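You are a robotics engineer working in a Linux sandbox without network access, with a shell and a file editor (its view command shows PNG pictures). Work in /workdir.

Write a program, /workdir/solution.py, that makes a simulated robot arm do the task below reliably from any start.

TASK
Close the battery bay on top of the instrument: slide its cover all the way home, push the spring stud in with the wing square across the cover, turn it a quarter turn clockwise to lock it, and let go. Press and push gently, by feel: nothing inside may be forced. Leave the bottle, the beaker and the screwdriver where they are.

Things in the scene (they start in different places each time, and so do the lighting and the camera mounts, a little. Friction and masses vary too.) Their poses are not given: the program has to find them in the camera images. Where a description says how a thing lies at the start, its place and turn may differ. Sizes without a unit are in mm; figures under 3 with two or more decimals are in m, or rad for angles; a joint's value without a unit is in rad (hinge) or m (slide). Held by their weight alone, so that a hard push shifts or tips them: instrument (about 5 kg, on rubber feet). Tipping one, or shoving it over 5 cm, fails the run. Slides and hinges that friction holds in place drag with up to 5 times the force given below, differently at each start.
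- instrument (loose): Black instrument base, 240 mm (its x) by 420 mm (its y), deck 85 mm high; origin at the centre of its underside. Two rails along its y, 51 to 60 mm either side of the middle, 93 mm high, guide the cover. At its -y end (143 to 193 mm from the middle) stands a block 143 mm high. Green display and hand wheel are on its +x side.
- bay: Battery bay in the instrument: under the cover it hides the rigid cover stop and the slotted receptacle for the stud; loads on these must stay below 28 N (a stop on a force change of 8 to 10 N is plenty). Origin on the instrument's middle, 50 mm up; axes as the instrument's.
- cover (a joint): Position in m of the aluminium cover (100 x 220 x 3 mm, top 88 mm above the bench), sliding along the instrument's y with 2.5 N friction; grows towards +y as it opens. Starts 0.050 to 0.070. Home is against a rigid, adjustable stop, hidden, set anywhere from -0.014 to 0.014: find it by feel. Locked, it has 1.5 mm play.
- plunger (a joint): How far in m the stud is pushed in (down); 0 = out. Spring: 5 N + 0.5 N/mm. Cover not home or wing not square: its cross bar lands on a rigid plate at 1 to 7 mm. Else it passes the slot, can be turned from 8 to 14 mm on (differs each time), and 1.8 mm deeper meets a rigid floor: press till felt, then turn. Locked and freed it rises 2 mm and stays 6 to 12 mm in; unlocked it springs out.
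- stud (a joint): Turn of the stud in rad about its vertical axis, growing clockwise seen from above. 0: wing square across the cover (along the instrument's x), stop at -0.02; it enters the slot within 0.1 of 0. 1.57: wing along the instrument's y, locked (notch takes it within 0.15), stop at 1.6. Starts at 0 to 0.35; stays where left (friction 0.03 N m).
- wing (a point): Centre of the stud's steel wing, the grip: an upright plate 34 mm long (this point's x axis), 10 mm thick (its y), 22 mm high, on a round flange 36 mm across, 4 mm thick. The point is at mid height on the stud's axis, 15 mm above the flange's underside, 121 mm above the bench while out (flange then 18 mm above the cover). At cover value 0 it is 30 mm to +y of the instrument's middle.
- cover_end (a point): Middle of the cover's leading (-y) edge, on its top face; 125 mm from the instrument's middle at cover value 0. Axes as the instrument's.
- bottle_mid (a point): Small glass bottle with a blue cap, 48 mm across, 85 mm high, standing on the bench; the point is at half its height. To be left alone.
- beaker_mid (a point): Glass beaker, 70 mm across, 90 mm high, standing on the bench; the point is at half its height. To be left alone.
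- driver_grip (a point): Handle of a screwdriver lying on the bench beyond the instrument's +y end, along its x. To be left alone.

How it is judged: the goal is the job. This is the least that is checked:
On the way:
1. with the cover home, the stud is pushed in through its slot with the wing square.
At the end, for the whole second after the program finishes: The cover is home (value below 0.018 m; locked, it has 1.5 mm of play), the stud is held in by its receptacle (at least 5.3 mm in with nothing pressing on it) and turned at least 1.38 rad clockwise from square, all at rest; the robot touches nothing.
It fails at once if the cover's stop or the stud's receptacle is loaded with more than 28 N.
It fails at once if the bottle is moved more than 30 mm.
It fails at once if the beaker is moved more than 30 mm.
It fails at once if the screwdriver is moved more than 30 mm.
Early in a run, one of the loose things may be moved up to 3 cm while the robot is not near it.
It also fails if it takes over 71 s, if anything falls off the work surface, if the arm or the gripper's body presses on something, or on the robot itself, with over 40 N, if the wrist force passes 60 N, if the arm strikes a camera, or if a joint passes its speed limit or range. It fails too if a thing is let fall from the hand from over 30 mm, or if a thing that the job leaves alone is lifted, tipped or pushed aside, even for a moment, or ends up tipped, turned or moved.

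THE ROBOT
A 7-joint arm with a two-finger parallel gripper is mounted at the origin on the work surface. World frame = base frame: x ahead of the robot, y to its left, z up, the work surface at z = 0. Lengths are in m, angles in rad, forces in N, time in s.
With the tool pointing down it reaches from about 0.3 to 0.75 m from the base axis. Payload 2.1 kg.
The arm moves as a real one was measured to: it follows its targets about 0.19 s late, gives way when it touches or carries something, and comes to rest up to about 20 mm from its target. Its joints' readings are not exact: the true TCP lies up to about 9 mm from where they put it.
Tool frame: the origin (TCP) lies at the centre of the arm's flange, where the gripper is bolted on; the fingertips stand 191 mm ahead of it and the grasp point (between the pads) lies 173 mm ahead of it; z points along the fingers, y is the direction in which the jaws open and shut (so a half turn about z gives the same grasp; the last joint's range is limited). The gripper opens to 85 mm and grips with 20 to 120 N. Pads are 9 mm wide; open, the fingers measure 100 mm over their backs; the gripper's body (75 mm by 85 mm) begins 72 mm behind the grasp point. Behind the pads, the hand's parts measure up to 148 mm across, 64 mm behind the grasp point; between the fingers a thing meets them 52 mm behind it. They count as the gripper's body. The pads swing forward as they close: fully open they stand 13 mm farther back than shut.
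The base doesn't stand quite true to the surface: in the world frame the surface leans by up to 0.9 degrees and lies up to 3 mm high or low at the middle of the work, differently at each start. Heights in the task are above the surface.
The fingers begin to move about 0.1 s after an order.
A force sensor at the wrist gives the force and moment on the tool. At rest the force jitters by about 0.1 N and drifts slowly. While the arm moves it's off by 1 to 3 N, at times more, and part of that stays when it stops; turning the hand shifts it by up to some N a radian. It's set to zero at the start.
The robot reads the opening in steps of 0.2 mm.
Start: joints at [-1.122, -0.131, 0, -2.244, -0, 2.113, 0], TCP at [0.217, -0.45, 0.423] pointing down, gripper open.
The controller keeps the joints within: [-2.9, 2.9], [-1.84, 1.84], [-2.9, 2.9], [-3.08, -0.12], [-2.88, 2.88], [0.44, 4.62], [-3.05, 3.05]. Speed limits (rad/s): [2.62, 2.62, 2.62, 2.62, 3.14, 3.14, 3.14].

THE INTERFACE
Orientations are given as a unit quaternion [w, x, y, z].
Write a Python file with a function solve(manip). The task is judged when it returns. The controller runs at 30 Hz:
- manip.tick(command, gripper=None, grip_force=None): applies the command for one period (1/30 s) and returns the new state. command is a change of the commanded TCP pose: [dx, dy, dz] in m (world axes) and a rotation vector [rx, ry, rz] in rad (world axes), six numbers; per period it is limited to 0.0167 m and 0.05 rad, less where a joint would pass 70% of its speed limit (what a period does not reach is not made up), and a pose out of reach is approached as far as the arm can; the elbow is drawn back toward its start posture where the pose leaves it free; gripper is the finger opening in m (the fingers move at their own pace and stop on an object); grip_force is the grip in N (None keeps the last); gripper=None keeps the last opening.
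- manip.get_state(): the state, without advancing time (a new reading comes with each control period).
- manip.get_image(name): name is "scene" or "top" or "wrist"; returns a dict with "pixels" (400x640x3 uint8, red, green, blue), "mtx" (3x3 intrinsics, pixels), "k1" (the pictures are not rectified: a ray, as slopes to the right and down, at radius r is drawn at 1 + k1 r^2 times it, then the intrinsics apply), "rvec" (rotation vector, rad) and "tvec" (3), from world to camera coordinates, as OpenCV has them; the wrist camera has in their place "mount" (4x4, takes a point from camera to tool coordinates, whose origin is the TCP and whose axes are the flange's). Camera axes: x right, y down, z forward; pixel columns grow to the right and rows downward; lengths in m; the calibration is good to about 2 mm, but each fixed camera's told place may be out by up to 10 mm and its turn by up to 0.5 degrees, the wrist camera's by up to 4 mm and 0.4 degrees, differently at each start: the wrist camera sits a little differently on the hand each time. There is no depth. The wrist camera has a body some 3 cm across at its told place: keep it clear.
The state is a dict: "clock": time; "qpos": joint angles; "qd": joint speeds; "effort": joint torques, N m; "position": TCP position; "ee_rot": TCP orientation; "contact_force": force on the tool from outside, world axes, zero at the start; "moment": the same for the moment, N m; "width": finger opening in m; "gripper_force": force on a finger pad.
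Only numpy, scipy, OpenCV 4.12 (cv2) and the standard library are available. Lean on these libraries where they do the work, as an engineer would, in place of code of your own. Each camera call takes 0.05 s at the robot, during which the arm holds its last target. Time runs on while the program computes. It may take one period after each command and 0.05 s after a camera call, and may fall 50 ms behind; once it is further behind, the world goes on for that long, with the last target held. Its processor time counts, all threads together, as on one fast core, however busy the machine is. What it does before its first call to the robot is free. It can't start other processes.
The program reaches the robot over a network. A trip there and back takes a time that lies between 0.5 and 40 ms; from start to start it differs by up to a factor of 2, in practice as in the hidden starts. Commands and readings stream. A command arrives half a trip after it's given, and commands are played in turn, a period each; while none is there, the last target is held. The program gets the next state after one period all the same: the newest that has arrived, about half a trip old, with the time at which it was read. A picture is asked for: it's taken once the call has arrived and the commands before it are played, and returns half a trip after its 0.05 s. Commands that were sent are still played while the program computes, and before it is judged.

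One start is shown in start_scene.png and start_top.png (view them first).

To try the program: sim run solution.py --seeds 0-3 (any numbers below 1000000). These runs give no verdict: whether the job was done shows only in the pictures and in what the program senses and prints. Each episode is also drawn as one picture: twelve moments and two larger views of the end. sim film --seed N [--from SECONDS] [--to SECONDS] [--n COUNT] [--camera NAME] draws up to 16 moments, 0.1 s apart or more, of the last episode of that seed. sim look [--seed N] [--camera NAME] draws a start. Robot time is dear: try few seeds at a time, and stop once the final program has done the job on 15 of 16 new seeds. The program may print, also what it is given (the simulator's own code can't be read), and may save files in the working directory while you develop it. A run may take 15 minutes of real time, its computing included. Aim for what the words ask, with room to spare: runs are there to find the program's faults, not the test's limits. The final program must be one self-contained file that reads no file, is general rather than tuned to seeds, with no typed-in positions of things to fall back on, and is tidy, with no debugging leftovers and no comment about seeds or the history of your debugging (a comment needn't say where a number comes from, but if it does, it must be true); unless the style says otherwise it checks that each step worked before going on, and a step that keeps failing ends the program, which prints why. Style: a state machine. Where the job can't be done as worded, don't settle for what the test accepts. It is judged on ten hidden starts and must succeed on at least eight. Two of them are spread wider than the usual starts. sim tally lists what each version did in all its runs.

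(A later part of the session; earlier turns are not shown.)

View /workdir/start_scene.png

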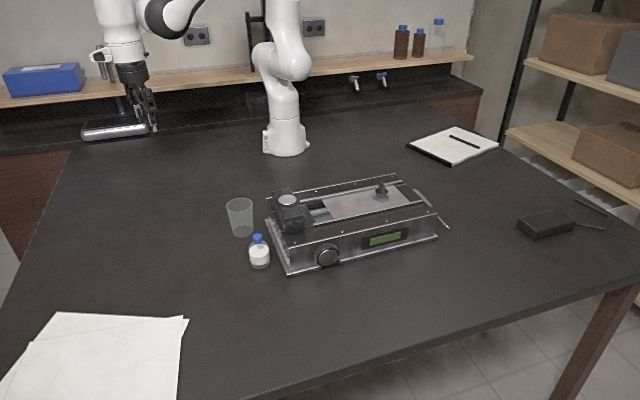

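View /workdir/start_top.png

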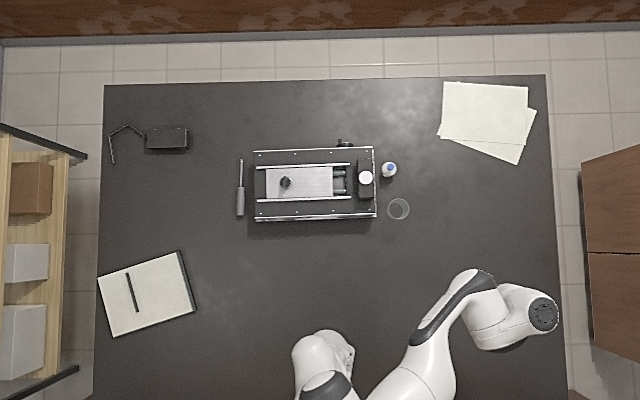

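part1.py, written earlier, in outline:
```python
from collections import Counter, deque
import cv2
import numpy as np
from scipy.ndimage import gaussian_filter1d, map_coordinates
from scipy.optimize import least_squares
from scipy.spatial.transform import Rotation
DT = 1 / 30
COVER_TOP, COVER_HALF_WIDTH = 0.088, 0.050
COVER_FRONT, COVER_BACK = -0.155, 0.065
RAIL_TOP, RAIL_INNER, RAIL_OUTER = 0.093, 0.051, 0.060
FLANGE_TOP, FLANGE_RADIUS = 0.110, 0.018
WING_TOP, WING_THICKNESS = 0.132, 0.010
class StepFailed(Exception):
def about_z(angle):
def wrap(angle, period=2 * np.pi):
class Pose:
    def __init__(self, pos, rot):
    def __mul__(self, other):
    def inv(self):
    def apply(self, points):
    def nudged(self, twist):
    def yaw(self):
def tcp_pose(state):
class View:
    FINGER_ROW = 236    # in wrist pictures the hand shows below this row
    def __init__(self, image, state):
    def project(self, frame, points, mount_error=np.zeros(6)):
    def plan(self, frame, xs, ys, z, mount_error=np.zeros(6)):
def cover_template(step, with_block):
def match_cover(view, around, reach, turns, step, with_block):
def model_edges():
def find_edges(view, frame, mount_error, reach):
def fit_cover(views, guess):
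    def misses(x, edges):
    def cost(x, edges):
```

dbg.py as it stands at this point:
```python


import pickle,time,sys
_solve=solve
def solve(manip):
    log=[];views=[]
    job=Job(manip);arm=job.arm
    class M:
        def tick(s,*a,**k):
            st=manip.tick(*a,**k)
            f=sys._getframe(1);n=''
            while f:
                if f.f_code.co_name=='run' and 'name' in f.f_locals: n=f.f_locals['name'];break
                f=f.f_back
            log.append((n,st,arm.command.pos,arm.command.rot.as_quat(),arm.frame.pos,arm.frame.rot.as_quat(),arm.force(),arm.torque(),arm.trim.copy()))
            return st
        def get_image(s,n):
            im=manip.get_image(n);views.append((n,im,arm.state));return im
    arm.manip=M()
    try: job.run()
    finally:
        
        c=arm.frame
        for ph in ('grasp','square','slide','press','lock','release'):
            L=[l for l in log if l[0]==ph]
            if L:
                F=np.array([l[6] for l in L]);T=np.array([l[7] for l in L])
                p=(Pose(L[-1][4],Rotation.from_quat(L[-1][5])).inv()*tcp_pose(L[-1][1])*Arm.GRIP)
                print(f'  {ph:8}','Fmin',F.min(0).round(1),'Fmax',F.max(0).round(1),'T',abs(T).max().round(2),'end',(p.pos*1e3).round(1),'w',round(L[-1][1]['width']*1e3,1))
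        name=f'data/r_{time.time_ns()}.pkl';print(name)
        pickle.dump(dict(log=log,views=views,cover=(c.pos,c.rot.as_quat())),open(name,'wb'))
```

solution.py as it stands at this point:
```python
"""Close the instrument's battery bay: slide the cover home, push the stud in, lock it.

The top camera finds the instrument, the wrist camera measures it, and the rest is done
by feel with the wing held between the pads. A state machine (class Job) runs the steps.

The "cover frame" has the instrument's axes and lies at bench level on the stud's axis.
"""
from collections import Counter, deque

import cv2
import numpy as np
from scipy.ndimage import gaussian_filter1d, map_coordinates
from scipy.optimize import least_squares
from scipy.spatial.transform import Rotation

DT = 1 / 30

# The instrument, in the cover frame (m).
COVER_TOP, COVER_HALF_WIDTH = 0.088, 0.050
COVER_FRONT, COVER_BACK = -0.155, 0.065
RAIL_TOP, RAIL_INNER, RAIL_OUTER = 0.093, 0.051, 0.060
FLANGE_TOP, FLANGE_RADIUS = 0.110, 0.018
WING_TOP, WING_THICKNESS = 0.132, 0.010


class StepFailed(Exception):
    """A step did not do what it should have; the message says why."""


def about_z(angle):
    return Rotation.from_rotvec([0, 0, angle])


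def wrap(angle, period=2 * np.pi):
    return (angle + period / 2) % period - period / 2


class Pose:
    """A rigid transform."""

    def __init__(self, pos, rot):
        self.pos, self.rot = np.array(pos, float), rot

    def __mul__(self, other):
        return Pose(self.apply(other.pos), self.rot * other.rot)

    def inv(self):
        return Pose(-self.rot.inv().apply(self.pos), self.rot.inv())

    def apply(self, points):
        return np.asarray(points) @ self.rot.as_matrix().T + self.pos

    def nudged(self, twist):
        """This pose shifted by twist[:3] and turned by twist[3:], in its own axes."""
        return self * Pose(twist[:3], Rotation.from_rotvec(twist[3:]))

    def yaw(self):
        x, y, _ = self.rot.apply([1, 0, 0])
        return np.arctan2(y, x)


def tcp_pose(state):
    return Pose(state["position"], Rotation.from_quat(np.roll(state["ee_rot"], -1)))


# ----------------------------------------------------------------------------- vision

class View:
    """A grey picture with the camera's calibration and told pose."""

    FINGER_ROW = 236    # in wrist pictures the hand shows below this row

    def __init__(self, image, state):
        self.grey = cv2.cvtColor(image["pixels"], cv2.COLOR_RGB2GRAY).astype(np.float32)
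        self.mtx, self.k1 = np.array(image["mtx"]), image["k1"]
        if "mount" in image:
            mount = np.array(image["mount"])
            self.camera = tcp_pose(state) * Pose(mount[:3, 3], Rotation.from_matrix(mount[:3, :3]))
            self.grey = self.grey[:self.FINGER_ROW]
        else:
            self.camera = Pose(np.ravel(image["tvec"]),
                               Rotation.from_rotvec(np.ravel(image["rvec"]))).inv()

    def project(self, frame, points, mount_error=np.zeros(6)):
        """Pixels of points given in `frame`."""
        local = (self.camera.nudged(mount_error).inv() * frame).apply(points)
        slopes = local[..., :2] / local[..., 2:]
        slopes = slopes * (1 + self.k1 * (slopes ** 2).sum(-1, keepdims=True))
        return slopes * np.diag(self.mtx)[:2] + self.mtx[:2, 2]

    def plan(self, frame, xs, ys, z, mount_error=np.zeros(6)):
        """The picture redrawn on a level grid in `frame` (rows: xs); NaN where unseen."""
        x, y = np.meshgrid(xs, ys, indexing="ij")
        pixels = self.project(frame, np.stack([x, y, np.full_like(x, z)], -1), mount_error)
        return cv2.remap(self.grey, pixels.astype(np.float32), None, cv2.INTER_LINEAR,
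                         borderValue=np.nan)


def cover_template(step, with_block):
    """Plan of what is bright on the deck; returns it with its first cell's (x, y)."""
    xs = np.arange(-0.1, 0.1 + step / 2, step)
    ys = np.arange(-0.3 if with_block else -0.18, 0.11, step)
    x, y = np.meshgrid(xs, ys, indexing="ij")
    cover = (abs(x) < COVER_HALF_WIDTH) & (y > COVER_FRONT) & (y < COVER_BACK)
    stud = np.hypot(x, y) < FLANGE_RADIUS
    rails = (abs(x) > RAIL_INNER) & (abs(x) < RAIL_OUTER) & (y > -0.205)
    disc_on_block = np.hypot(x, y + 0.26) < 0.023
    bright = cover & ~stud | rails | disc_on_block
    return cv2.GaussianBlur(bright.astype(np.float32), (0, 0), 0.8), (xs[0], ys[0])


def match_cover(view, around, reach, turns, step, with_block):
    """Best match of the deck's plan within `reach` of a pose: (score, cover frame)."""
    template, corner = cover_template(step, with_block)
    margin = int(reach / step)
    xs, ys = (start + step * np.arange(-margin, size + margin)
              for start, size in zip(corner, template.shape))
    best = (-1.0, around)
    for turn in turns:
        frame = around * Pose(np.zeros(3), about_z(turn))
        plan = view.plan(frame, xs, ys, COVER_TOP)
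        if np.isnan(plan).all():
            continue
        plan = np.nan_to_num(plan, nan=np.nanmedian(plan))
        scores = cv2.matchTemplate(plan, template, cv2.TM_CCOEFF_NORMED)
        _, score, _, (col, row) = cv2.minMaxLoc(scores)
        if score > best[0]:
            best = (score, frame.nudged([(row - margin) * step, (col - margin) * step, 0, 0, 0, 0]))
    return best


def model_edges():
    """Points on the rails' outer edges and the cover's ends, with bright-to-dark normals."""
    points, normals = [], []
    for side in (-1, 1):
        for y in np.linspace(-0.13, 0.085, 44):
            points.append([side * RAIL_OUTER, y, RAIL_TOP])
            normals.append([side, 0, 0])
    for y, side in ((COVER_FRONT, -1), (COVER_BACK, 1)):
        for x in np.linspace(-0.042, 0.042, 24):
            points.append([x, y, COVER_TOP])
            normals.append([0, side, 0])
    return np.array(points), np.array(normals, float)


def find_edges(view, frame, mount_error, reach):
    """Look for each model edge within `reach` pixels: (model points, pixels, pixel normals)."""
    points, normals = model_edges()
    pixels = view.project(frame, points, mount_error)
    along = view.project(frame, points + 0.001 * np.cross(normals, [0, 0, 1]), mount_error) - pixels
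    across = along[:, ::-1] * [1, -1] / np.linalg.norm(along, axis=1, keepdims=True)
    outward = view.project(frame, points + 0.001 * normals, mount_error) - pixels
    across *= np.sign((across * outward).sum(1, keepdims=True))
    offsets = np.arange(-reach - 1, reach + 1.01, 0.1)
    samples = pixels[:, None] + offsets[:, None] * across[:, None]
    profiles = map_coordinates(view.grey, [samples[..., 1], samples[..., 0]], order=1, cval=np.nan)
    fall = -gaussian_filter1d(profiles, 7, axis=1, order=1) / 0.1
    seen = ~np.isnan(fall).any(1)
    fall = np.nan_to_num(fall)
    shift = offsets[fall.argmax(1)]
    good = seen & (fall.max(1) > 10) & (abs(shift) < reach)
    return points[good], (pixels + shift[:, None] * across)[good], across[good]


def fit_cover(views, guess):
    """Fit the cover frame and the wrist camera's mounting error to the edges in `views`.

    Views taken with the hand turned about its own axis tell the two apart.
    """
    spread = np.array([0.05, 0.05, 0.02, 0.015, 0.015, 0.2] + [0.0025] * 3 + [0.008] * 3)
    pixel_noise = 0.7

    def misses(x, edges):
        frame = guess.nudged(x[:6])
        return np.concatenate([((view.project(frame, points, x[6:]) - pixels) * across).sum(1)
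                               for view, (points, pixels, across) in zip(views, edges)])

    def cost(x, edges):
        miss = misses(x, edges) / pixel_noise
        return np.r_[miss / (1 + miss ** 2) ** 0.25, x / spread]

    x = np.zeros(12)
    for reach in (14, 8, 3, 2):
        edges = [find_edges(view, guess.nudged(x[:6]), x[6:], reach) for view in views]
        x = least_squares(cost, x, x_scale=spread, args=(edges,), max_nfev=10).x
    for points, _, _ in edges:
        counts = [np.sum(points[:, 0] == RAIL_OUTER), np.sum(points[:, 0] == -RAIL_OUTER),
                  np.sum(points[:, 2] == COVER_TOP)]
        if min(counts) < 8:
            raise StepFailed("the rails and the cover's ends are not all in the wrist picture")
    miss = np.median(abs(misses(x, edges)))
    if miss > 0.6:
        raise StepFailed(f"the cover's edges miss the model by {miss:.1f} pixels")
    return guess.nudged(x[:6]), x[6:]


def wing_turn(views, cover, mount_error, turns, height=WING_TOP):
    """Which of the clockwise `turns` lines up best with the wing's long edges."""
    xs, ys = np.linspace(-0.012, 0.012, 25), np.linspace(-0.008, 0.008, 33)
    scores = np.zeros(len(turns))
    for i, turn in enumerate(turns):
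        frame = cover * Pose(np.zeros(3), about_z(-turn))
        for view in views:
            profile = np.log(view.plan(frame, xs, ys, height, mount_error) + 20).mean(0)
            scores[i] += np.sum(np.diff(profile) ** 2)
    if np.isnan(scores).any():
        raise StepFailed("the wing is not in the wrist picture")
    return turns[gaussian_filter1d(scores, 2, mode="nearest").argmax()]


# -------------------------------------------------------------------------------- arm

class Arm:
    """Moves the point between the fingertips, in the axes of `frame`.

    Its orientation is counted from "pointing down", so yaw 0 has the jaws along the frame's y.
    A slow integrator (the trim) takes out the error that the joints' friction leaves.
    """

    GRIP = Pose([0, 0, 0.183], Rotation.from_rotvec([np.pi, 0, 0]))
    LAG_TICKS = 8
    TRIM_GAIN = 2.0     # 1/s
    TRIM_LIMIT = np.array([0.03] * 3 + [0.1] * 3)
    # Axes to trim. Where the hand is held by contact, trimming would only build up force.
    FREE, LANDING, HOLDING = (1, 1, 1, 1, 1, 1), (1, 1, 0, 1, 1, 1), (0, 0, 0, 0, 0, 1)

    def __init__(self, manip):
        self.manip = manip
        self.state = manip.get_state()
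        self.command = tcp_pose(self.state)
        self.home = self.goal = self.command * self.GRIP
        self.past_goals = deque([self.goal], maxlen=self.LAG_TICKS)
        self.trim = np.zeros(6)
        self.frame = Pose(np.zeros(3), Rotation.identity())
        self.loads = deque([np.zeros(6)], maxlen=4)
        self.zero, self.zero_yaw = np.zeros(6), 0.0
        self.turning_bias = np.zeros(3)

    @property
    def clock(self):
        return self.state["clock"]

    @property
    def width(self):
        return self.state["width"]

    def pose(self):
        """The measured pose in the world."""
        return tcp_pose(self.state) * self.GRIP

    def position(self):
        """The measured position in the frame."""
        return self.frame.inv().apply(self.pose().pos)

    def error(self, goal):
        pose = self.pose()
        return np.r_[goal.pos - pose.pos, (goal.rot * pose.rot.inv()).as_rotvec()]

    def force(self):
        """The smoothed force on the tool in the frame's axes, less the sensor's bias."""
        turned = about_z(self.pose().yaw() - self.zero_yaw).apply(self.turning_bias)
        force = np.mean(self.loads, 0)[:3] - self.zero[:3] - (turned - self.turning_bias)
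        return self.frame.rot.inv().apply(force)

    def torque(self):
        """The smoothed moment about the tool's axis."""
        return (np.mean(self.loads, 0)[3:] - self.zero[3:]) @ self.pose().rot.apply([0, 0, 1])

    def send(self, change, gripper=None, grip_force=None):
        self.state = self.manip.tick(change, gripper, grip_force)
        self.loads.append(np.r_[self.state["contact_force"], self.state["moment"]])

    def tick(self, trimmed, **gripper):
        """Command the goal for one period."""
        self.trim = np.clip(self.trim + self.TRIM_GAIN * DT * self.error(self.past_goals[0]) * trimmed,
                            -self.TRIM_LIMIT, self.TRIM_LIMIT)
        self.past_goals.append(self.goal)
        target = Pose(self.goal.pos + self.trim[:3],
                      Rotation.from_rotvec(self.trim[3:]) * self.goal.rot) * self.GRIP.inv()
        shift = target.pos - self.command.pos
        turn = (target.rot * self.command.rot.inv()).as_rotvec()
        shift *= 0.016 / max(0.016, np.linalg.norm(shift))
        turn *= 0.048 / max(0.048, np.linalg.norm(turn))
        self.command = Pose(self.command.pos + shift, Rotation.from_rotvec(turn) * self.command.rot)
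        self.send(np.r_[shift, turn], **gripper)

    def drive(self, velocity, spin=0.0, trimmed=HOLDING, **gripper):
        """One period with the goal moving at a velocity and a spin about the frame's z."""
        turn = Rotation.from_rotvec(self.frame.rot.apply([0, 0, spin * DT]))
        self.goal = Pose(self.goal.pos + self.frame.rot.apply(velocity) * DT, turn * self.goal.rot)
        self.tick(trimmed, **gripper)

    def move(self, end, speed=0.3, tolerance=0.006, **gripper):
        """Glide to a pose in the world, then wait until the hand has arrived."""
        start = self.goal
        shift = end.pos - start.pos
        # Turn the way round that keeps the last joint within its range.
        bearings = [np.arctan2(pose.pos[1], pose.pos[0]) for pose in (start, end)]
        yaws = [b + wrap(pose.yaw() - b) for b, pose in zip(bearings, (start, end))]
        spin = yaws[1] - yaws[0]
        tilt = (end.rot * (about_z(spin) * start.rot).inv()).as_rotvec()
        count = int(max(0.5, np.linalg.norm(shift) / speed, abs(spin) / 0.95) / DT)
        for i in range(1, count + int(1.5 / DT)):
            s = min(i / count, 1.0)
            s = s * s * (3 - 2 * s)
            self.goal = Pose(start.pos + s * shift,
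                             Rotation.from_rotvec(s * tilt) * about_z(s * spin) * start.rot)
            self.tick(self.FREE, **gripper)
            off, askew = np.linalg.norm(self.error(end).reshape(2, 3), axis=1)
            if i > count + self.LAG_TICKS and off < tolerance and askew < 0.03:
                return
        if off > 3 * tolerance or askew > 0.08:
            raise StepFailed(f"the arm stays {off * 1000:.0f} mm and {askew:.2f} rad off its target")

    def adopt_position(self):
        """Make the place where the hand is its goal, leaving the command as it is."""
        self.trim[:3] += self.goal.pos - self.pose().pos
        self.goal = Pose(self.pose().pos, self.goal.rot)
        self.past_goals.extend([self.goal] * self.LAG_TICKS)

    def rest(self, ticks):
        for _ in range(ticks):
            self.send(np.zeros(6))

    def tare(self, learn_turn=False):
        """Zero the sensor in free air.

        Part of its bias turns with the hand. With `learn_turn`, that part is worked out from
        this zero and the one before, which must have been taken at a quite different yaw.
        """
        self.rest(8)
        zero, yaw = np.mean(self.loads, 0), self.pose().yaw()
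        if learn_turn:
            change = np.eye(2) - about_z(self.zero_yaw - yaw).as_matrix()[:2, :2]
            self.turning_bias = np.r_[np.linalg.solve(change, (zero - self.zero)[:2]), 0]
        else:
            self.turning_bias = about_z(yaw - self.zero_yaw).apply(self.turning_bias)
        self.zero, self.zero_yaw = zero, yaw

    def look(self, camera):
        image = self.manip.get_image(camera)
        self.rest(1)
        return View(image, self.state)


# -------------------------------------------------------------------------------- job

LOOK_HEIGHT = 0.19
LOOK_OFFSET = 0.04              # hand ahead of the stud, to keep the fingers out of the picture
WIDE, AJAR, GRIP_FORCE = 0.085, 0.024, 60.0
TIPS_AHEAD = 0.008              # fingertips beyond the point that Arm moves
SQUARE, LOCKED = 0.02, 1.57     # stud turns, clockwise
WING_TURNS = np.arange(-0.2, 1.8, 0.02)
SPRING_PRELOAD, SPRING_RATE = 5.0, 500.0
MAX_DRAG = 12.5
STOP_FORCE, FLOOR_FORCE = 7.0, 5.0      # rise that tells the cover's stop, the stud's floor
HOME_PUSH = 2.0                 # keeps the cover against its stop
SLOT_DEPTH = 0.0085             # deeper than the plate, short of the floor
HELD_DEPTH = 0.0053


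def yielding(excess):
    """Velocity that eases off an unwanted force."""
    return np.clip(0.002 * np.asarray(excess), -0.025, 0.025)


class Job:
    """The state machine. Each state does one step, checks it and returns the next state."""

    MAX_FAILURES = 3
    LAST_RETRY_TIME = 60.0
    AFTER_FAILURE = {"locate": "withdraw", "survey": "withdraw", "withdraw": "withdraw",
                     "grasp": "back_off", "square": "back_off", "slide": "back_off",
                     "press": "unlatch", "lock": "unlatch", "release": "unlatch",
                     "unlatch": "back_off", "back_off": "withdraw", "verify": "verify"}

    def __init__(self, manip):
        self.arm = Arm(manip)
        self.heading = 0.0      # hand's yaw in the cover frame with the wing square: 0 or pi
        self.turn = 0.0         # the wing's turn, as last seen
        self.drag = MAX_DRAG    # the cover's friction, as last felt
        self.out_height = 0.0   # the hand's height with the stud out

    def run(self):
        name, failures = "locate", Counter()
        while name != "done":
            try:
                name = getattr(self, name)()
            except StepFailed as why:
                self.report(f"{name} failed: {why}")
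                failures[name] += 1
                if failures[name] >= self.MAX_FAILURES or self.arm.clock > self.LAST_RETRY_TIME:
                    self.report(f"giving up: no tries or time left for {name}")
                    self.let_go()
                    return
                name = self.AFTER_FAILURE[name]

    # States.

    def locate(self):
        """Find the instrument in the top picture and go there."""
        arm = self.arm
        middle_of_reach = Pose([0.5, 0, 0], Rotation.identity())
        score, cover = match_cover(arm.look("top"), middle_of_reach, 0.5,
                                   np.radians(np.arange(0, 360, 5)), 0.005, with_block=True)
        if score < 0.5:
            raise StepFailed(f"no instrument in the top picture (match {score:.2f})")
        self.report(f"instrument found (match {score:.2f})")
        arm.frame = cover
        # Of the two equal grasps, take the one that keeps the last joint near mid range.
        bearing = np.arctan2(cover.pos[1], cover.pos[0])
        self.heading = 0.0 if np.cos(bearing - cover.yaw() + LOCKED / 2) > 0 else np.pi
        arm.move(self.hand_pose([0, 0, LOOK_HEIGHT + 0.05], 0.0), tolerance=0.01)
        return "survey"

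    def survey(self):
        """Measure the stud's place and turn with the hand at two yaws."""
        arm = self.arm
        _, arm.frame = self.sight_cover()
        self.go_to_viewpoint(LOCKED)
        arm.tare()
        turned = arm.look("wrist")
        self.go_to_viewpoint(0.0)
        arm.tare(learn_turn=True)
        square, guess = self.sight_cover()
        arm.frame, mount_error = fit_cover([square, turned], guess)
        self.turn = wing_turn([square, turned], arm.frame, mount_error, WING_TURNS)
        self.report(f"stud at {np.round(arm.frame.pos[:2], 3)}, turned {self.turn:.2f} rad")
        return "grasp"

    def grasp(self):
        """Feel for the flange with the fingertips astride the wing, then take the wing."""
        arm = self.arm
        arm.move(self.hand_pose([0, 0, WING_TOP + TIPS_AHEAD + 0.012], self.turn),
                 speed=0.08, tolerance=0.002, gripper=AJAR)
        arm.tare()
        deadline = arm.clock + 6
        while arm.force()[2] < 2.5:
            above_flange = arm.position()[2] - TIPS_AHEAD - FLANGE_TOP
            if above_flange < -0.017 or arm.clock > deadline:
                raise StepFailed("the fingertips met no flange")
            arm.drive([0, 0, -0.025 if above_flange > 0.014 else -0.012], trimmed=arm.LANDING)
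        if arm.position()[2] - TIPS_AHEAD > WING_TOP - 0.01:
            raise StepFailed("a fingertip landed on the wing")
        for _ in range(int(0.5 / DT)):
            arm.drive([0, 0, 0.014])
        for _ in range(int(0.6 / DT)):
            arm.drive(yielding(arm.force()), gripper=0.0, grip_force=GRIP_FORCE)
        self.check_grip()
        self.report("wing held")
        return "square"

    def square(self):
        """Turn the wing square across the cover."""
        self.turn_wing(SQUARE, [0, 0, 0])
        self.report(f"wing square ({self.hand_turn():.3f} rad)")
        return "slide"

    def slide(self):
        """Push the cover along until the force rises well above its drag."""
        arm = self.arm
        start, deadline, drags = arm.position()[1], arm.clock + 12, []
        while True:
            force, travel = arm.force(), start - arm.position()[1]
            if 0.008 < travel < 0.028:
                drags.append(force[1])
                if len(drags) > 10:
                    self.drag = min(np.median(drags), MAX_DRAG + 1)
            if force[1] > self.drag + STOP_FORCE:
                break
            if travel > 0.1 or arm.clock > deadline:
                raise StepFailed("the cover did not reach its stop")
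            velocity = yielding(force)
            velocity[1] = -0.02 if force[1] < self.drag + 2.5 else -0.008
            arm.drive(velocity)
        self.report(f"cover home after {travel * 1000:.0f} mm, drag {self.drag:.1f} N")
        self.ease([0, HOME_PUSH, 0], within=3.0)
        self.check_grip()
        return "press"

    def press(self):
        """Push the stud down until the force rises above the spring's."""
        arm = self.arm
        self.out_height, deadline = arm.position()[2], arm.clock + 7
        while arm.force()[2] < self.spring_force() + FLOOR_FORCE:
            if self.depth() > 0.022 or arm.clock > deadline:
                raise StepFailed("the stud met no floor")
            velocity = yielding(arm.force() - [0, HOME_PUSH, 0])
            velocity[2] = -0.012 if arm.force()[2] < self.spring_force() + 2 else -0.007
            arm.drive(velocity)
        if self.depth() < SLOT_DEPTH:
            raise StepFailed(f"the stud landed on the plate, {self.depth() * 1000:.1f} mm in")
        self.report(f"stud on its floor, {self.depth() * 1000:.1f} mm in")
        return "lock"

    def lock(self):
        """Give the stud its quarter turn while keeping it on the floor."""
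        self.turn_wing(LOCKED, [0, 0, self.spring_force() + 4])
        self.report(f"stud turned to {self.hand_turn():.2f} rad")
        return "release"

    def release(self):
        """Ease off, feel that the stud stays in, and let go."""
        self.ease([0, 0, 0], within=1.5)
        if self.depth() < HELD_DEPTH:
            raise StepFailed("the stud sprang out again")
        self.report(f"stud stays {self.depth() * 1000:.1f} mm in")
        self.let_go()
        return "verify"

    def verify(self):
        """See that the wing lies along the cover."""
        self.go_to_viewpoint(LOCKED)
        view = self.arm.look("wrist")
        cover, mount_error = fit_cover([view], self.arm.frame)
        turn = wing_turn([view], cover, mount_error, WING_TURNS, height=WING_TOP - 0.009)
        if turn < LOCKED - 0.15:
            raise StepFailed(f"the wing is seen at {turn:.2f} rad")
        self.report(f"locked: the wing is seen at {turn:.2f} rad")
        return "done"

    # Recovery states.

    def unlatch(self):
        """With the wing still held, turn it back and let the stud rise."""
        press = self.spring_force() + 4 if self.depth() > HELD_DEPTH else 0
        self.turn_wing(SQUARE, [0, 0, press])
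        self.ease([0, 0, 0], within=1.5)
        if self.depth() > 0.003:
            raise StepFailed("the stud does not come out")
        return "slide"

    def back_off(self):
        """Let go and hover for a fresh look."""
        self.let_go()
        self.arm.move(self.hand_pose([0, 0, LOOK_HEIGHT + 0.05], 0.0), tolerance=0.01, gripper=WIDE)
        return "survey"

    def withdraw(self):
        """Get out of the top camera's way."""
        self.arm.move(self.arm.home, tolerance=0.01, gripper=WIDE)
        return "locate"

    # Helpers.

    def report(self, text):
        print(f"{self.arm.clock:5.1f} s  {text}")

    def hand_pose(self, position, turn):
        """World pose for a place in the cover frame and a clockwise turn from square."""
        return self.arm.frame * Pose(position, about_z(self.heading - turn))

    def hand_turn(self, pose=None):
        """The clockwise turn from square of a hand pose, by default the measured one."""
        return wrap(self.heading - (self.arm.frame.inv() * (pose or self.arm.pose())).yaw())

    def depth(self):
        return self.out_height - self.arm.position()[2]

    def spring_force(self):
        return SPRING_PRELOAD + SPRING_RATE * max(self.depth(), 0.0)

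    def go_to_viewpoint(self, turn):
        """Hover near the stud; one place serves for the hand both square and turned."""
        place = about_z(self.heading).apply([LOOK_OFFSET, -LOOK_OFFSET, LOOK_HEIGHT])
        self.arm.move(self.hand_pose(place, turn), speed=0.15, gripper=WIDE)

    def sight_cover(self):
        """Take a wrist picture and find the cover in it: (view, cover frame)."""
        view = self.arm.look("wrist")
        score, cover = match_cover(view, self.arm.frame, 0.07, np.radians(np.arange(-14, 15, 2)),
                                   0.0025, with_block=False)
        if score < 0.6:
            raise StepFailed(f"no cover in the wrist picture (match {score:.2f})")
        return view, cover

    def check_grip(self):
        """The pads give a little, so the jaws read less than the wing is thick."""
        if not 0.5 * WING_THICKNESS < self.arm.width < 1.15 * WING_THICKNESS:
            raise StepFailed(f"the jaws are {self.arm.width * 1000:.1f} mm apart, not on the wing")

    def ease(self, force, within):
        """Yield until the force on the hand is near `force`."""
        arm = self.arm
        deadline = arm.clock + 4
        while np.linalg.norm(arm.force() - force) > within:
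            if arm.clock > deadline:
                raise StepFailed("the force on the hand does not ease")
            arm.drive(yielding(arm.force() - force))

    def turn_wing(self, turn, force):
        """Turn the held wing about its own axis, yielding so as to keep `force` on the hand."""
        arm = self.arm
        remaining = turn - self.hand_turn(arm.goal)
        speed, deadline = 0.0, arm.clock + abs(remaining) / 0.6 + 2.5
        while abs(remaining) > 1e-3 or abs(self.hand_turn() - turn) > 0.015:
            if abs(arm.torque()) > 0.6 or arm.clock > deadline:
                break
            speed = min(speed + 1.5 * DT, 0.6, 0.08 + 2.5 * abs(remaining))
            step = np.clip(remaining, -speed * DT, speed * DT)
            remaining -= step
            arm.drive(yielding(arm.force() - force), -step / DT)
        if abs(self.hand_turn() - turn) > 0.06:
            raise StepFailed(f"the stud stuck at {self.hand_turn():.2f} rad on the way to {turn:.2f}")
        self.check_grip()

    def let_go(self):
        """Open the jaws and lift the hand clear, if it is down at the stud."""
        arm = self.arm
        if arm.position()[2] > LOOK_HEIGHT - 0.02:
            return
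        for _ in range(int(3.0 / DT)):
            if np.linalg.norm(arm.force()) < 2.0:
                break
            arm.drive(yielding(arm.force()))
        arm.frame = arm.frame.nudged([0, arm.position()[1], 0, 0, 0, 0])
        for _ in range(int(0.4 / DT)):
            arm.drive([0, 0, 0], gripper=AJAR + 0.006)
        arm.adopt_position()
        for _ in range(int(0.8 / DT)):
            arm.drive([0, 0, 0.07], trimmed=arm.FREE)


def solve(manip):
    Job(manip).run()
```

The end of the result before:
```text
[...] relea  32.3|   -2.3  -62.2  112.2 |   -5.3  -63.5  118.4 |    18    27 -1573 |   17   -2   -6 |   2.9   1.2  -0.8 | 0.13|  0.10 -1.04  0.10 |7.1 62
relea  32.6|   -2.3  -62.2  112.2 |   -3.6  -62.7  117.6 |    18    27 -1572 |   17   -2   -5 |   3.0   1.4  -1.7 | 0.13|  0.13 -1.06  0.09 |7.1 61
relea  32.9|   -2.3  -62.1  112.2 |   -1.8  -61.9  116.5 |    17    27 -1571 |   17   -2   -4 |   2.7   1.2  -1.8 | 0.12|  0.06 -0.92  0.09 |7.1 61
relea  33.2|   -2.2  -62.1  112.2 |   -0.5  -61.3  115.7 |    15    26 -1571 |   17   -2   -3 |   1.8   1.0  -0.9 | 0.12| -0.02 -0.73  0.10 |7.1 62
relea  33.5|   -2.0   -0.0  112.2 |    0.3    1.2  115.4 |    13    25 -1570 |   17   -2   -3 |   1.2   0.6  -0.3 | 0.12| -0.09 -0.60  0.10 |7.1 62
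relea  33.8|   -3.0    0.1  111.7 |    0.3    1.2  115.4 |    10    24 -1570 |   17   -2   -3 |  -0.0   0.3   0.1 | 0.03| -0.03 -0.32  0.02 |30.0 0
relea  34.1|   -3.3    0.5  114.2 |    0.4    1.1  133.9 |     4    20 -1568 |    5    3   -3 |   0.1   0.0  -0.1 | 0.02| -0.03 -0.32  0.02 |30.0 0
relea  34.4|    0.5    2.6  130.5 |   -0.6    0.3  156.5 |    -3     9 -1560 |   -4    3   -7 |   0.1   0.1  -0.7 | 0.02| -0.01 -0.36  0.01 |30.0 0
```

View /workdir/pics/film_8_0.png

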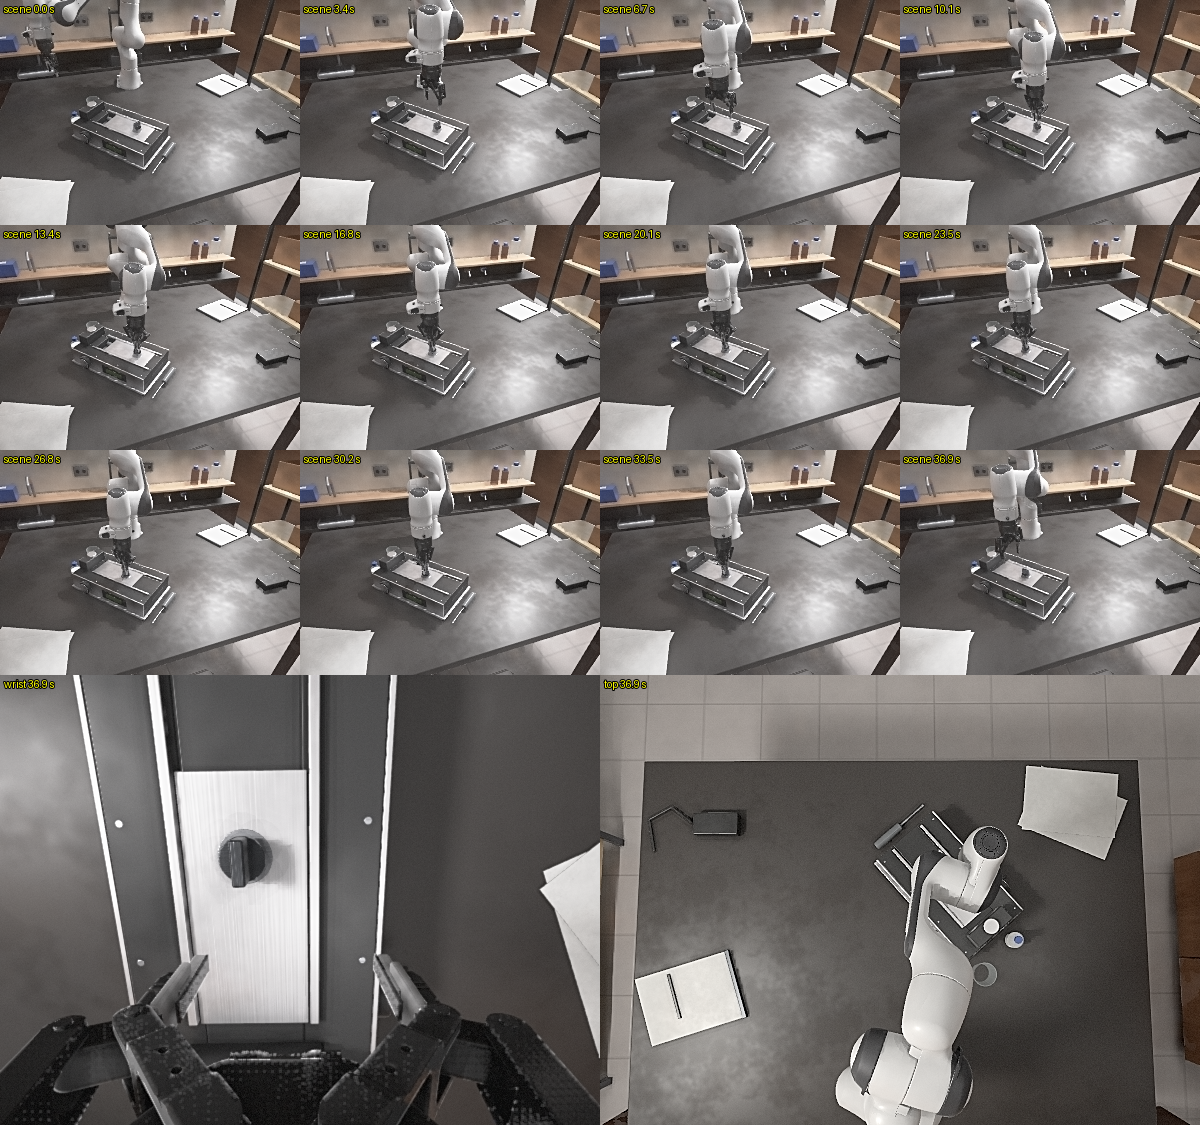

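```bash
cd /workdir; python3 - <<'E'
s=open('part2.py').read()
def rep(a,b):
    global s
    assert a in s,a
    s=s.replace(a,b)
rep('''    # Axes to trim. Where the hand is held by contact, trimming would only build up force.
    FREE, LANDING, HOLDING = (1, 1, 1, 1, 1, 1), (1, 1, 0, 1, 1, 1), (0, 0, 0, 0, 0, 1)
''','''    # Slack: the error on each world axis that the trim leaves alone. Where contact holds
    # the hand, trimming would only build up force.
    FREE = np.zeros(6)
    LANDING = np.array([0, 0, np.inf, 0, 0, 0])
    HOLDING = np.array([np.inf, np.inf, np.inf, 0.009, 0.009, 0])
''')
rep('''    def tick(self, trimmed, **gripper):''','''    def tick(self, slack, **gripper):''')
rep('''        self.trim = np.clip(self.trim + self.TRIM_GAIN * DT * self.error(self.past_goals[0]) * trimmed,
                            -self.TRIM_LIMIT, self.TRIM_LIMIT)
''','''        error = self.error(self.past_goals[0])
        error -= np.clip(error, -slack, slack)
        self.trim = np.clip(self.trim + self.TRIM_GAIN * DT * error, -self.TRIM_LIMIT, self.TRIM_LIMIT)
''')
rep("trimmed=HOLDING","slack=HOLDING");rep("self.tick(trimmed,","self.tick(slack,");rep("trimmed=arm.","slack=arm.")
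rep("self.ease([0, HOME_PUSH, 0], within=3.0)","self.ease([0, HOME_PUSH, 0])")
rep("self.ease([0, 0, 0], within=1.5)","self.ease([0, 0, 0])")
rep('''    def ease(self, force, within):''','''    def ease(self, force):''')
rep('''        deadline = arm.clock + 4
        while np.linalg.norm(arm.force() - force) > within:''','''        deadline = arm.clock + 6
        while np.any(abs(arm.force() - force) > EASED):''')
rep('''        for _ in range(int(3.0 / DT)):
            if np.linalg.norm(arm.force()) < 2.0:
                break
            arm.drive(yielding(arm.force()))
''','''        with suppress(StepFailed):
            self.ease([0, 0, 0])
''')
rep('''SLOT_DEPTH =''','''EASED = np.array([3.5, 3.5, 2.0])       # force errors small enough to go on
SLOT_DEPTH =''')
open('part2.py','w').write(s)
s=open('part1.py').read()
rep("from collections import Counter, deque\n","from collections import Counter, deque\nfrom contextlib import suppress\n")
open('part1.py','w').write(s)
s=open('dbg.py').read()
rep("'w',round(","'tilt',round(1e3*max(np.linalg.norm((Pose(l[4],Rotation.from_quat(l[5])).inv()*tcp_pose(l[1])).rot.apply([0,0,1])[:2]) for l in L)),'w',round(")
open('dbg.py','w').write(s)
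E
cat part1.py part2.py > solution.py; cat solution.py dbg.py > test.py; sim run test.py --seeds 3-6
```

```bash
cd /workdir; mkdir -p looks; for s in $(seq 100 129); do p=$(sim look --seed $s --camera top | awk '{print $2}'); mv $p looks/$s.png; done; cat > an4.py <<'E'
from part1 import *
import pickle,glob
d=pickle.load(open(sorted(glob.glob('data/p_*'))[0],'rb'))['top'];T=[]
for f in sorted(glob.glob('looks/*')):
    im=cv2.imread(f);d['pixels']=im[...,::-1].copy();v=View(d,None)
    s,c=match_cover(v,Pose([.5,0,0],about_z(0)),.5,np.radians(np.arange(0,360,5)),.005,True)
    s2,_=match_cover(v,Pose([.5,0,0],c.rot),.5,np.radians(np.arange(30,331,5)),.005,True)
    print(f,round(s,2),round(s2,2),c.pos.round(2),round(np.degrees(c.yaw())),round(np.degrees(np.arctan2(c.pos[1],c.pos[0])-c.yaw())))
    p=v.project(c,np.array([[0,0,.11],[0,-.155,.088]])).astype(int);cv2.arrowedLine(im,p[0],p[1],(0,0,255),1);T.append(im[90:330,160:480])
cv2.imwrite('z.png',np.vstack([np.hstack(T[i:i+6]) for i in range(0,30,6)]))
E
python3 an4.py
```

View /workdir/z.png

```text
seed 3: ran (34.34 s, 0.5 s of it while the program computed)
  peaks (forces smoothed over 0.04 s; joint_speed as a share of its limit): {'wrist_N': 20.65, 'joint_speed': 0.46}
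  printed:
      0.1 s  instrument found (match 0.86)
      7.0 s  stud at [ 0.448 -0.109], turned 0.14 rad
     12.9 s  wing held
     14.0 s  wing square (0.034 rad)
     19.2 s  cover home after 54 mm, drag 7.7 N
     25.4 s  stud on its floor, 15.4 mm in
     28.8 s  stud turned to 1.56 rad
     30.9 s  stud stays 11.2 mm in
     33.0 s  locked: the wing is seen at 1.58 rad
      grasp    Fmin [-2.3 -1.5 -0.4] Fmax [0.9 3.1 4.4] T 0.04 end [  1.6   2.1 120.1] tilt 31 w 7.1
      square   Fmin [-2.1 -0.3 -0.7] Fmax [-0.4  2.1  2.5] T 0.14 end [  1.5   2.2 120.2] tilt 5 w 7.1
      slide    Fmin [-2.6 -0.  -3.8] Fmax [ 4.7 15.2  1.7] T 0.16 end [  0.  -51.4 118.8] tilt 11 w 7.1
      press    Fmin [-2.3  2.1 -0.4] Fmax [ 0.6  5.5 17.7] T 0.11 end [ -0.  -50.2 103.4] tilt 13 w 7.1
      lock     Fmin [-2.8 -0.2 15.9] Fmax [ 0.1  3.9 20.3] T 0.16 end [-1.000e-01 -4.940e+01  1.034e+02] tilt 16 w 7.1
      release  Fmin [-5.3 -2.5 -1.4] Fmax [ 5.   0.7 16.7] T 0.14 end [ -4.1  -1.4 143.1] tilt 21 w 30.0
    data/r_1799215773244510401.pkl
seed 4: ran (35.31 s, 0.61 s of it while the program computed)
  peaks (forces smoothed over 0.04 s; joint_speed as a share of its limit): {'wrist_N': 19.1, 'joint_speed': 0.44}
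  printed:
      0.1 s  instrument found (match 0.83)
      7.8 s  stud at [0.587 0.125], turned 0.12 rad
     13.3 s  wing held
     14.1 s  wing square (0.034 rad)
     19.9 s  cover home after 56 mm, drag 8.6 N
     26.4 s  stud on its floor, 15.4 mm in
     29.8 s  stud turned to 1.56 rad
     31.7 s  stud stays 11.0 mm in
     33.8 s  locked: the wing is seen at 1.58 rad
      grasp    Fmin [-1.4 -0.7 -0.5] Fmax [0.6 0.8 3.3] T 0.03 end [  0.9   2.2 125.2] tilt 36 w 7.1
      square   Fmin [-1.4 -0.3  0.4] Fmax [-1.1  0.3  0.8] T 0.12 end [  0.9   2.3 125.2] tilt 3 w 7.1
      slide    Fmin [-1.2 -0.2 -0.8] Fmax [ 0.2 16.1  1.1] T 0.16 end [ -0.7 -52.4 123.6] tilt 17 w 7.1
      press    Fmin [-2.2  1.9  0.2] Fmax [ 0.8  5.5 17.6] T 0.08 end [ -0.9 -51.3 108.2] tilt 12 w 7.1
      lock     Fmin [-2.6  0.  13.8] Fmax [ 1.7  2.3 19.1] T 0.13 end [ -1.4 -50.9 108.3] tilt 25 w 7.1
      release  Fmin [-3.2 -1.2 -1. ] Fmax [ 2.5  0.6 16.8] T 0.08 end [ -5.    1.2 149.5] tilt 25 w 30.0
    data/r_1799215767184088727.pkl
seed 5: ran (33.54 s, 1.18 s of it while the program computed)
  peaks (forces smoothed over 0.04 s; joint_speed as a share of its limit): {'wrist_N': 20.87, 'joint_speed': 0.44}
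  printed:
      0.1 s  instrument found (match 0.85)
      8.3 s  stud at [0.488 0.145], turned 0.14 rad
     12.7 s  wing held
     13.8 s  wing square (0.035 rad)
     19.2 s  cover home after 56 mm, drag 12.0 N
     24.7 s  stud on its floor, 16.0 mm in
     28.1 s  stud turned to 1.56 rad
     30.1 s  stud stays 11.7 mm in
     32.2 s  locked: the wing is seen at 1.56 rad
      grasp    Fmin [-2.2 -0.8 -0.4] Fmax [1.1 0.7 3.4] T 0.04 end [  0.7   1.6 123.8] tilt 11 w 7.1
      square   Fmin [-2.2 -1.7 -0.2] Fmax [-0.3 -0.5  1.5] T 0.09 end [  0.6   1.7 123.9] tilt 7 w 7.1
      slide    Fmin [-1.1 -0.6 -1.6] Fmax [ 3.5 19.4  1.8] T 0.13 end [ -0.8 -53.1 122.2] tilt 19 w 7.1
      press    Fmin [-3.6  0.9  1.6] Fmax [ 0.5  5.5 17.7] T 0.11 end [ -0.5 -52.1 106.2] tilt 16 w 7.1
      lock     Fmin [-3.9 -0.7 16.2] Fmax [ 0.1  0.8 20.6] T 0.13 end [ -1.9 -52.9 106.2] tilt 9 w 7.1
      release  Fmin [-3.3 -0.3 -0.7] Fmax [ 3.2  2.5 17.2] T 0.09 end [ -9.6  -2.1 148.9] tilt 24 w 30.0
    data/r_1799215764730992474.pkl
seed 6: ran (34.03 s, 0.52 s of it while the program computed)
  peaks (forces smoothed over 0.04 s; joint_speed as a share of its limit): {'wrist_N': 19.51, 'joint_speed': 0.45}
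  printed:
      0.1 s  instrument found (match 0.83)
      7.6 s  stud at [0.571 0.081], turned 0.22 rad
     13.0 s  wing held
     14.1 s  wing square (0.033 rad)
     19.6 s  cover home after 66 mm, drag 4.5 N
     25.1 s  stud on its floor, 14.4 mm in
     28.5 s  stud turned to 1.56 rad
     30.5 s  stud stays 10.0 mm in
     32.6 s  locked: the wing is seen at 1.56 rad
      grasp    Fmin [-2.  -1.1 -0.5] Fmax [0.7 0.9 3.9] T 0.03 end [  0.9   1.  119.4] tilt 32 w 7.1
      square   Fmin [-1.1 -1.   0. ] Fmax [-0.2  0.4  1.2] T 0.08 end [  0.9   1.1 119.5] tilt 9 w 7.1
      slide    Fmin [-1.8  0.3 -1.1] Fmax [ 1.9 11.8  0.5] T 0.1 end [ -0.7 -64.2 117.6] tilt 16 w 7.1
      press    Fmin [-3.4  0.8 -0.6] Fmax [ 2.1  5.4 16.9] T 0.08 end [ -0.5 -63.5 103.3] tilt 16 w 7.1
      lock     Fmin [-4.  -0.2 15.7] Fmax [ 0.1  1.1 19.4] T 0.08 end [ -1.8 -63.7 103.3] tilt 8 w 7.1
      release  Fmin [-1.8 -1.1 -1.1] Fmax [ 3.8  1.  16.4] T 0.06 end [ -8.7   0.4 146.4] tilt 13 w 30.0
    data/r_1799215760280706611.pkl
seed 3 drawn, picture: /workdir/pics/film_12_3.png
seed 4 drawn, picture: /workdir/pics/film_12_4.png
seed 5 drawn, picture: /workdir/pics/film_12_5.png
seed 6 drawn, picture: /workdir/pics/film_12_6.png
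4 run
```

```text
looks/100.png 0.84 0.75 [0.53 0.26 0.  ] 15 11
looks/101.png 0.83 0.77 [0.57 0.05 0.  ] -5 10
looks/102.png 0.84 0.79 [0.59 0.23 0.  ] -15 36
looks/103.png 0.83 0.77 [ 0.63 -0.03  0.  ] -15 12
looks/104.png 0.84 0.78 [0.63 0.15 0.  ] -25 38
looks/105.png 0.81 0.74 [0.62 0.24 0.  ] 10 11
looks/106.png 0.82 0.74 [ 0.67 -0.12  0.  ] -20 10
looks/107.png 0.85 0.76 [0.62 0.04 0.  ] 25 -21
looks/108.png 0.83 0.77 [ 0.66 -0.    0.  ] -15 15
looks/109.png 0.83 0.78 [0.64 0.18 0.  ] -25 41
looks/110.png 0.83 0.76 [0.5  0.15 0.  ] 25 -8
looks/111.png 0.79 0.75 [0.55 0.01 0.  ] 25 -24
looks/112.png 0.84 0.75 [0.66 0.05 0.  ] -40 45
looks/113.png 0.83 0.75 [0.6  0.09 0.  ] 0 8
looks/114.png 0.8 0.73 [0.51 0.01 0.  ] 20 -19
looks/115.png 0.84 0.76 [0.62 0.04 0.  ] 5 -1
looks/116.png 0.89 0.77 [0.38 0.23 0.  ] 35 -3
looks/117.png 0.81 0.74 [0.49 0.11 0.  ] -15 28
looks/118.png 0.82 0.72 [0.6  0.29 0.  ] 15 10
looks/119.png 0.8 0.77 [0.63 0.02 0.  ] -5 7
looks/120.png 0.84 0.78 [ 0.69 -0.08  0.  ] -15 8
looks/121.png 0.85 0.78 [0.42 0.11 0.  ] 0 15
looks/122.png 0.86 0.77 [0.49 0.06 0.  ] -5 12
looks/123.png 0.87 0.74 [ 0.61 -0.08  0.  ] -35 28
looks/124.png 0.78 0.75 [0.44 0.26 0.  ] 10 20
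looks/125.png 0.85 0.75 [0.71 0.01 0.  ] -35 36
looks/126.png 0.86 0.78 [0.52 0.13 0.  ] 35 -21
looks/127.png 0.82 0.75 [ 0.57 -0.06  0.  ] 10 -16
looks/128.png 0.86 0.79 [0.41 0.2  0.  ] 30 -4
looks/129.png 0.75 0.72 [ 0.54 -0.01  0.  ] 15 -16
```

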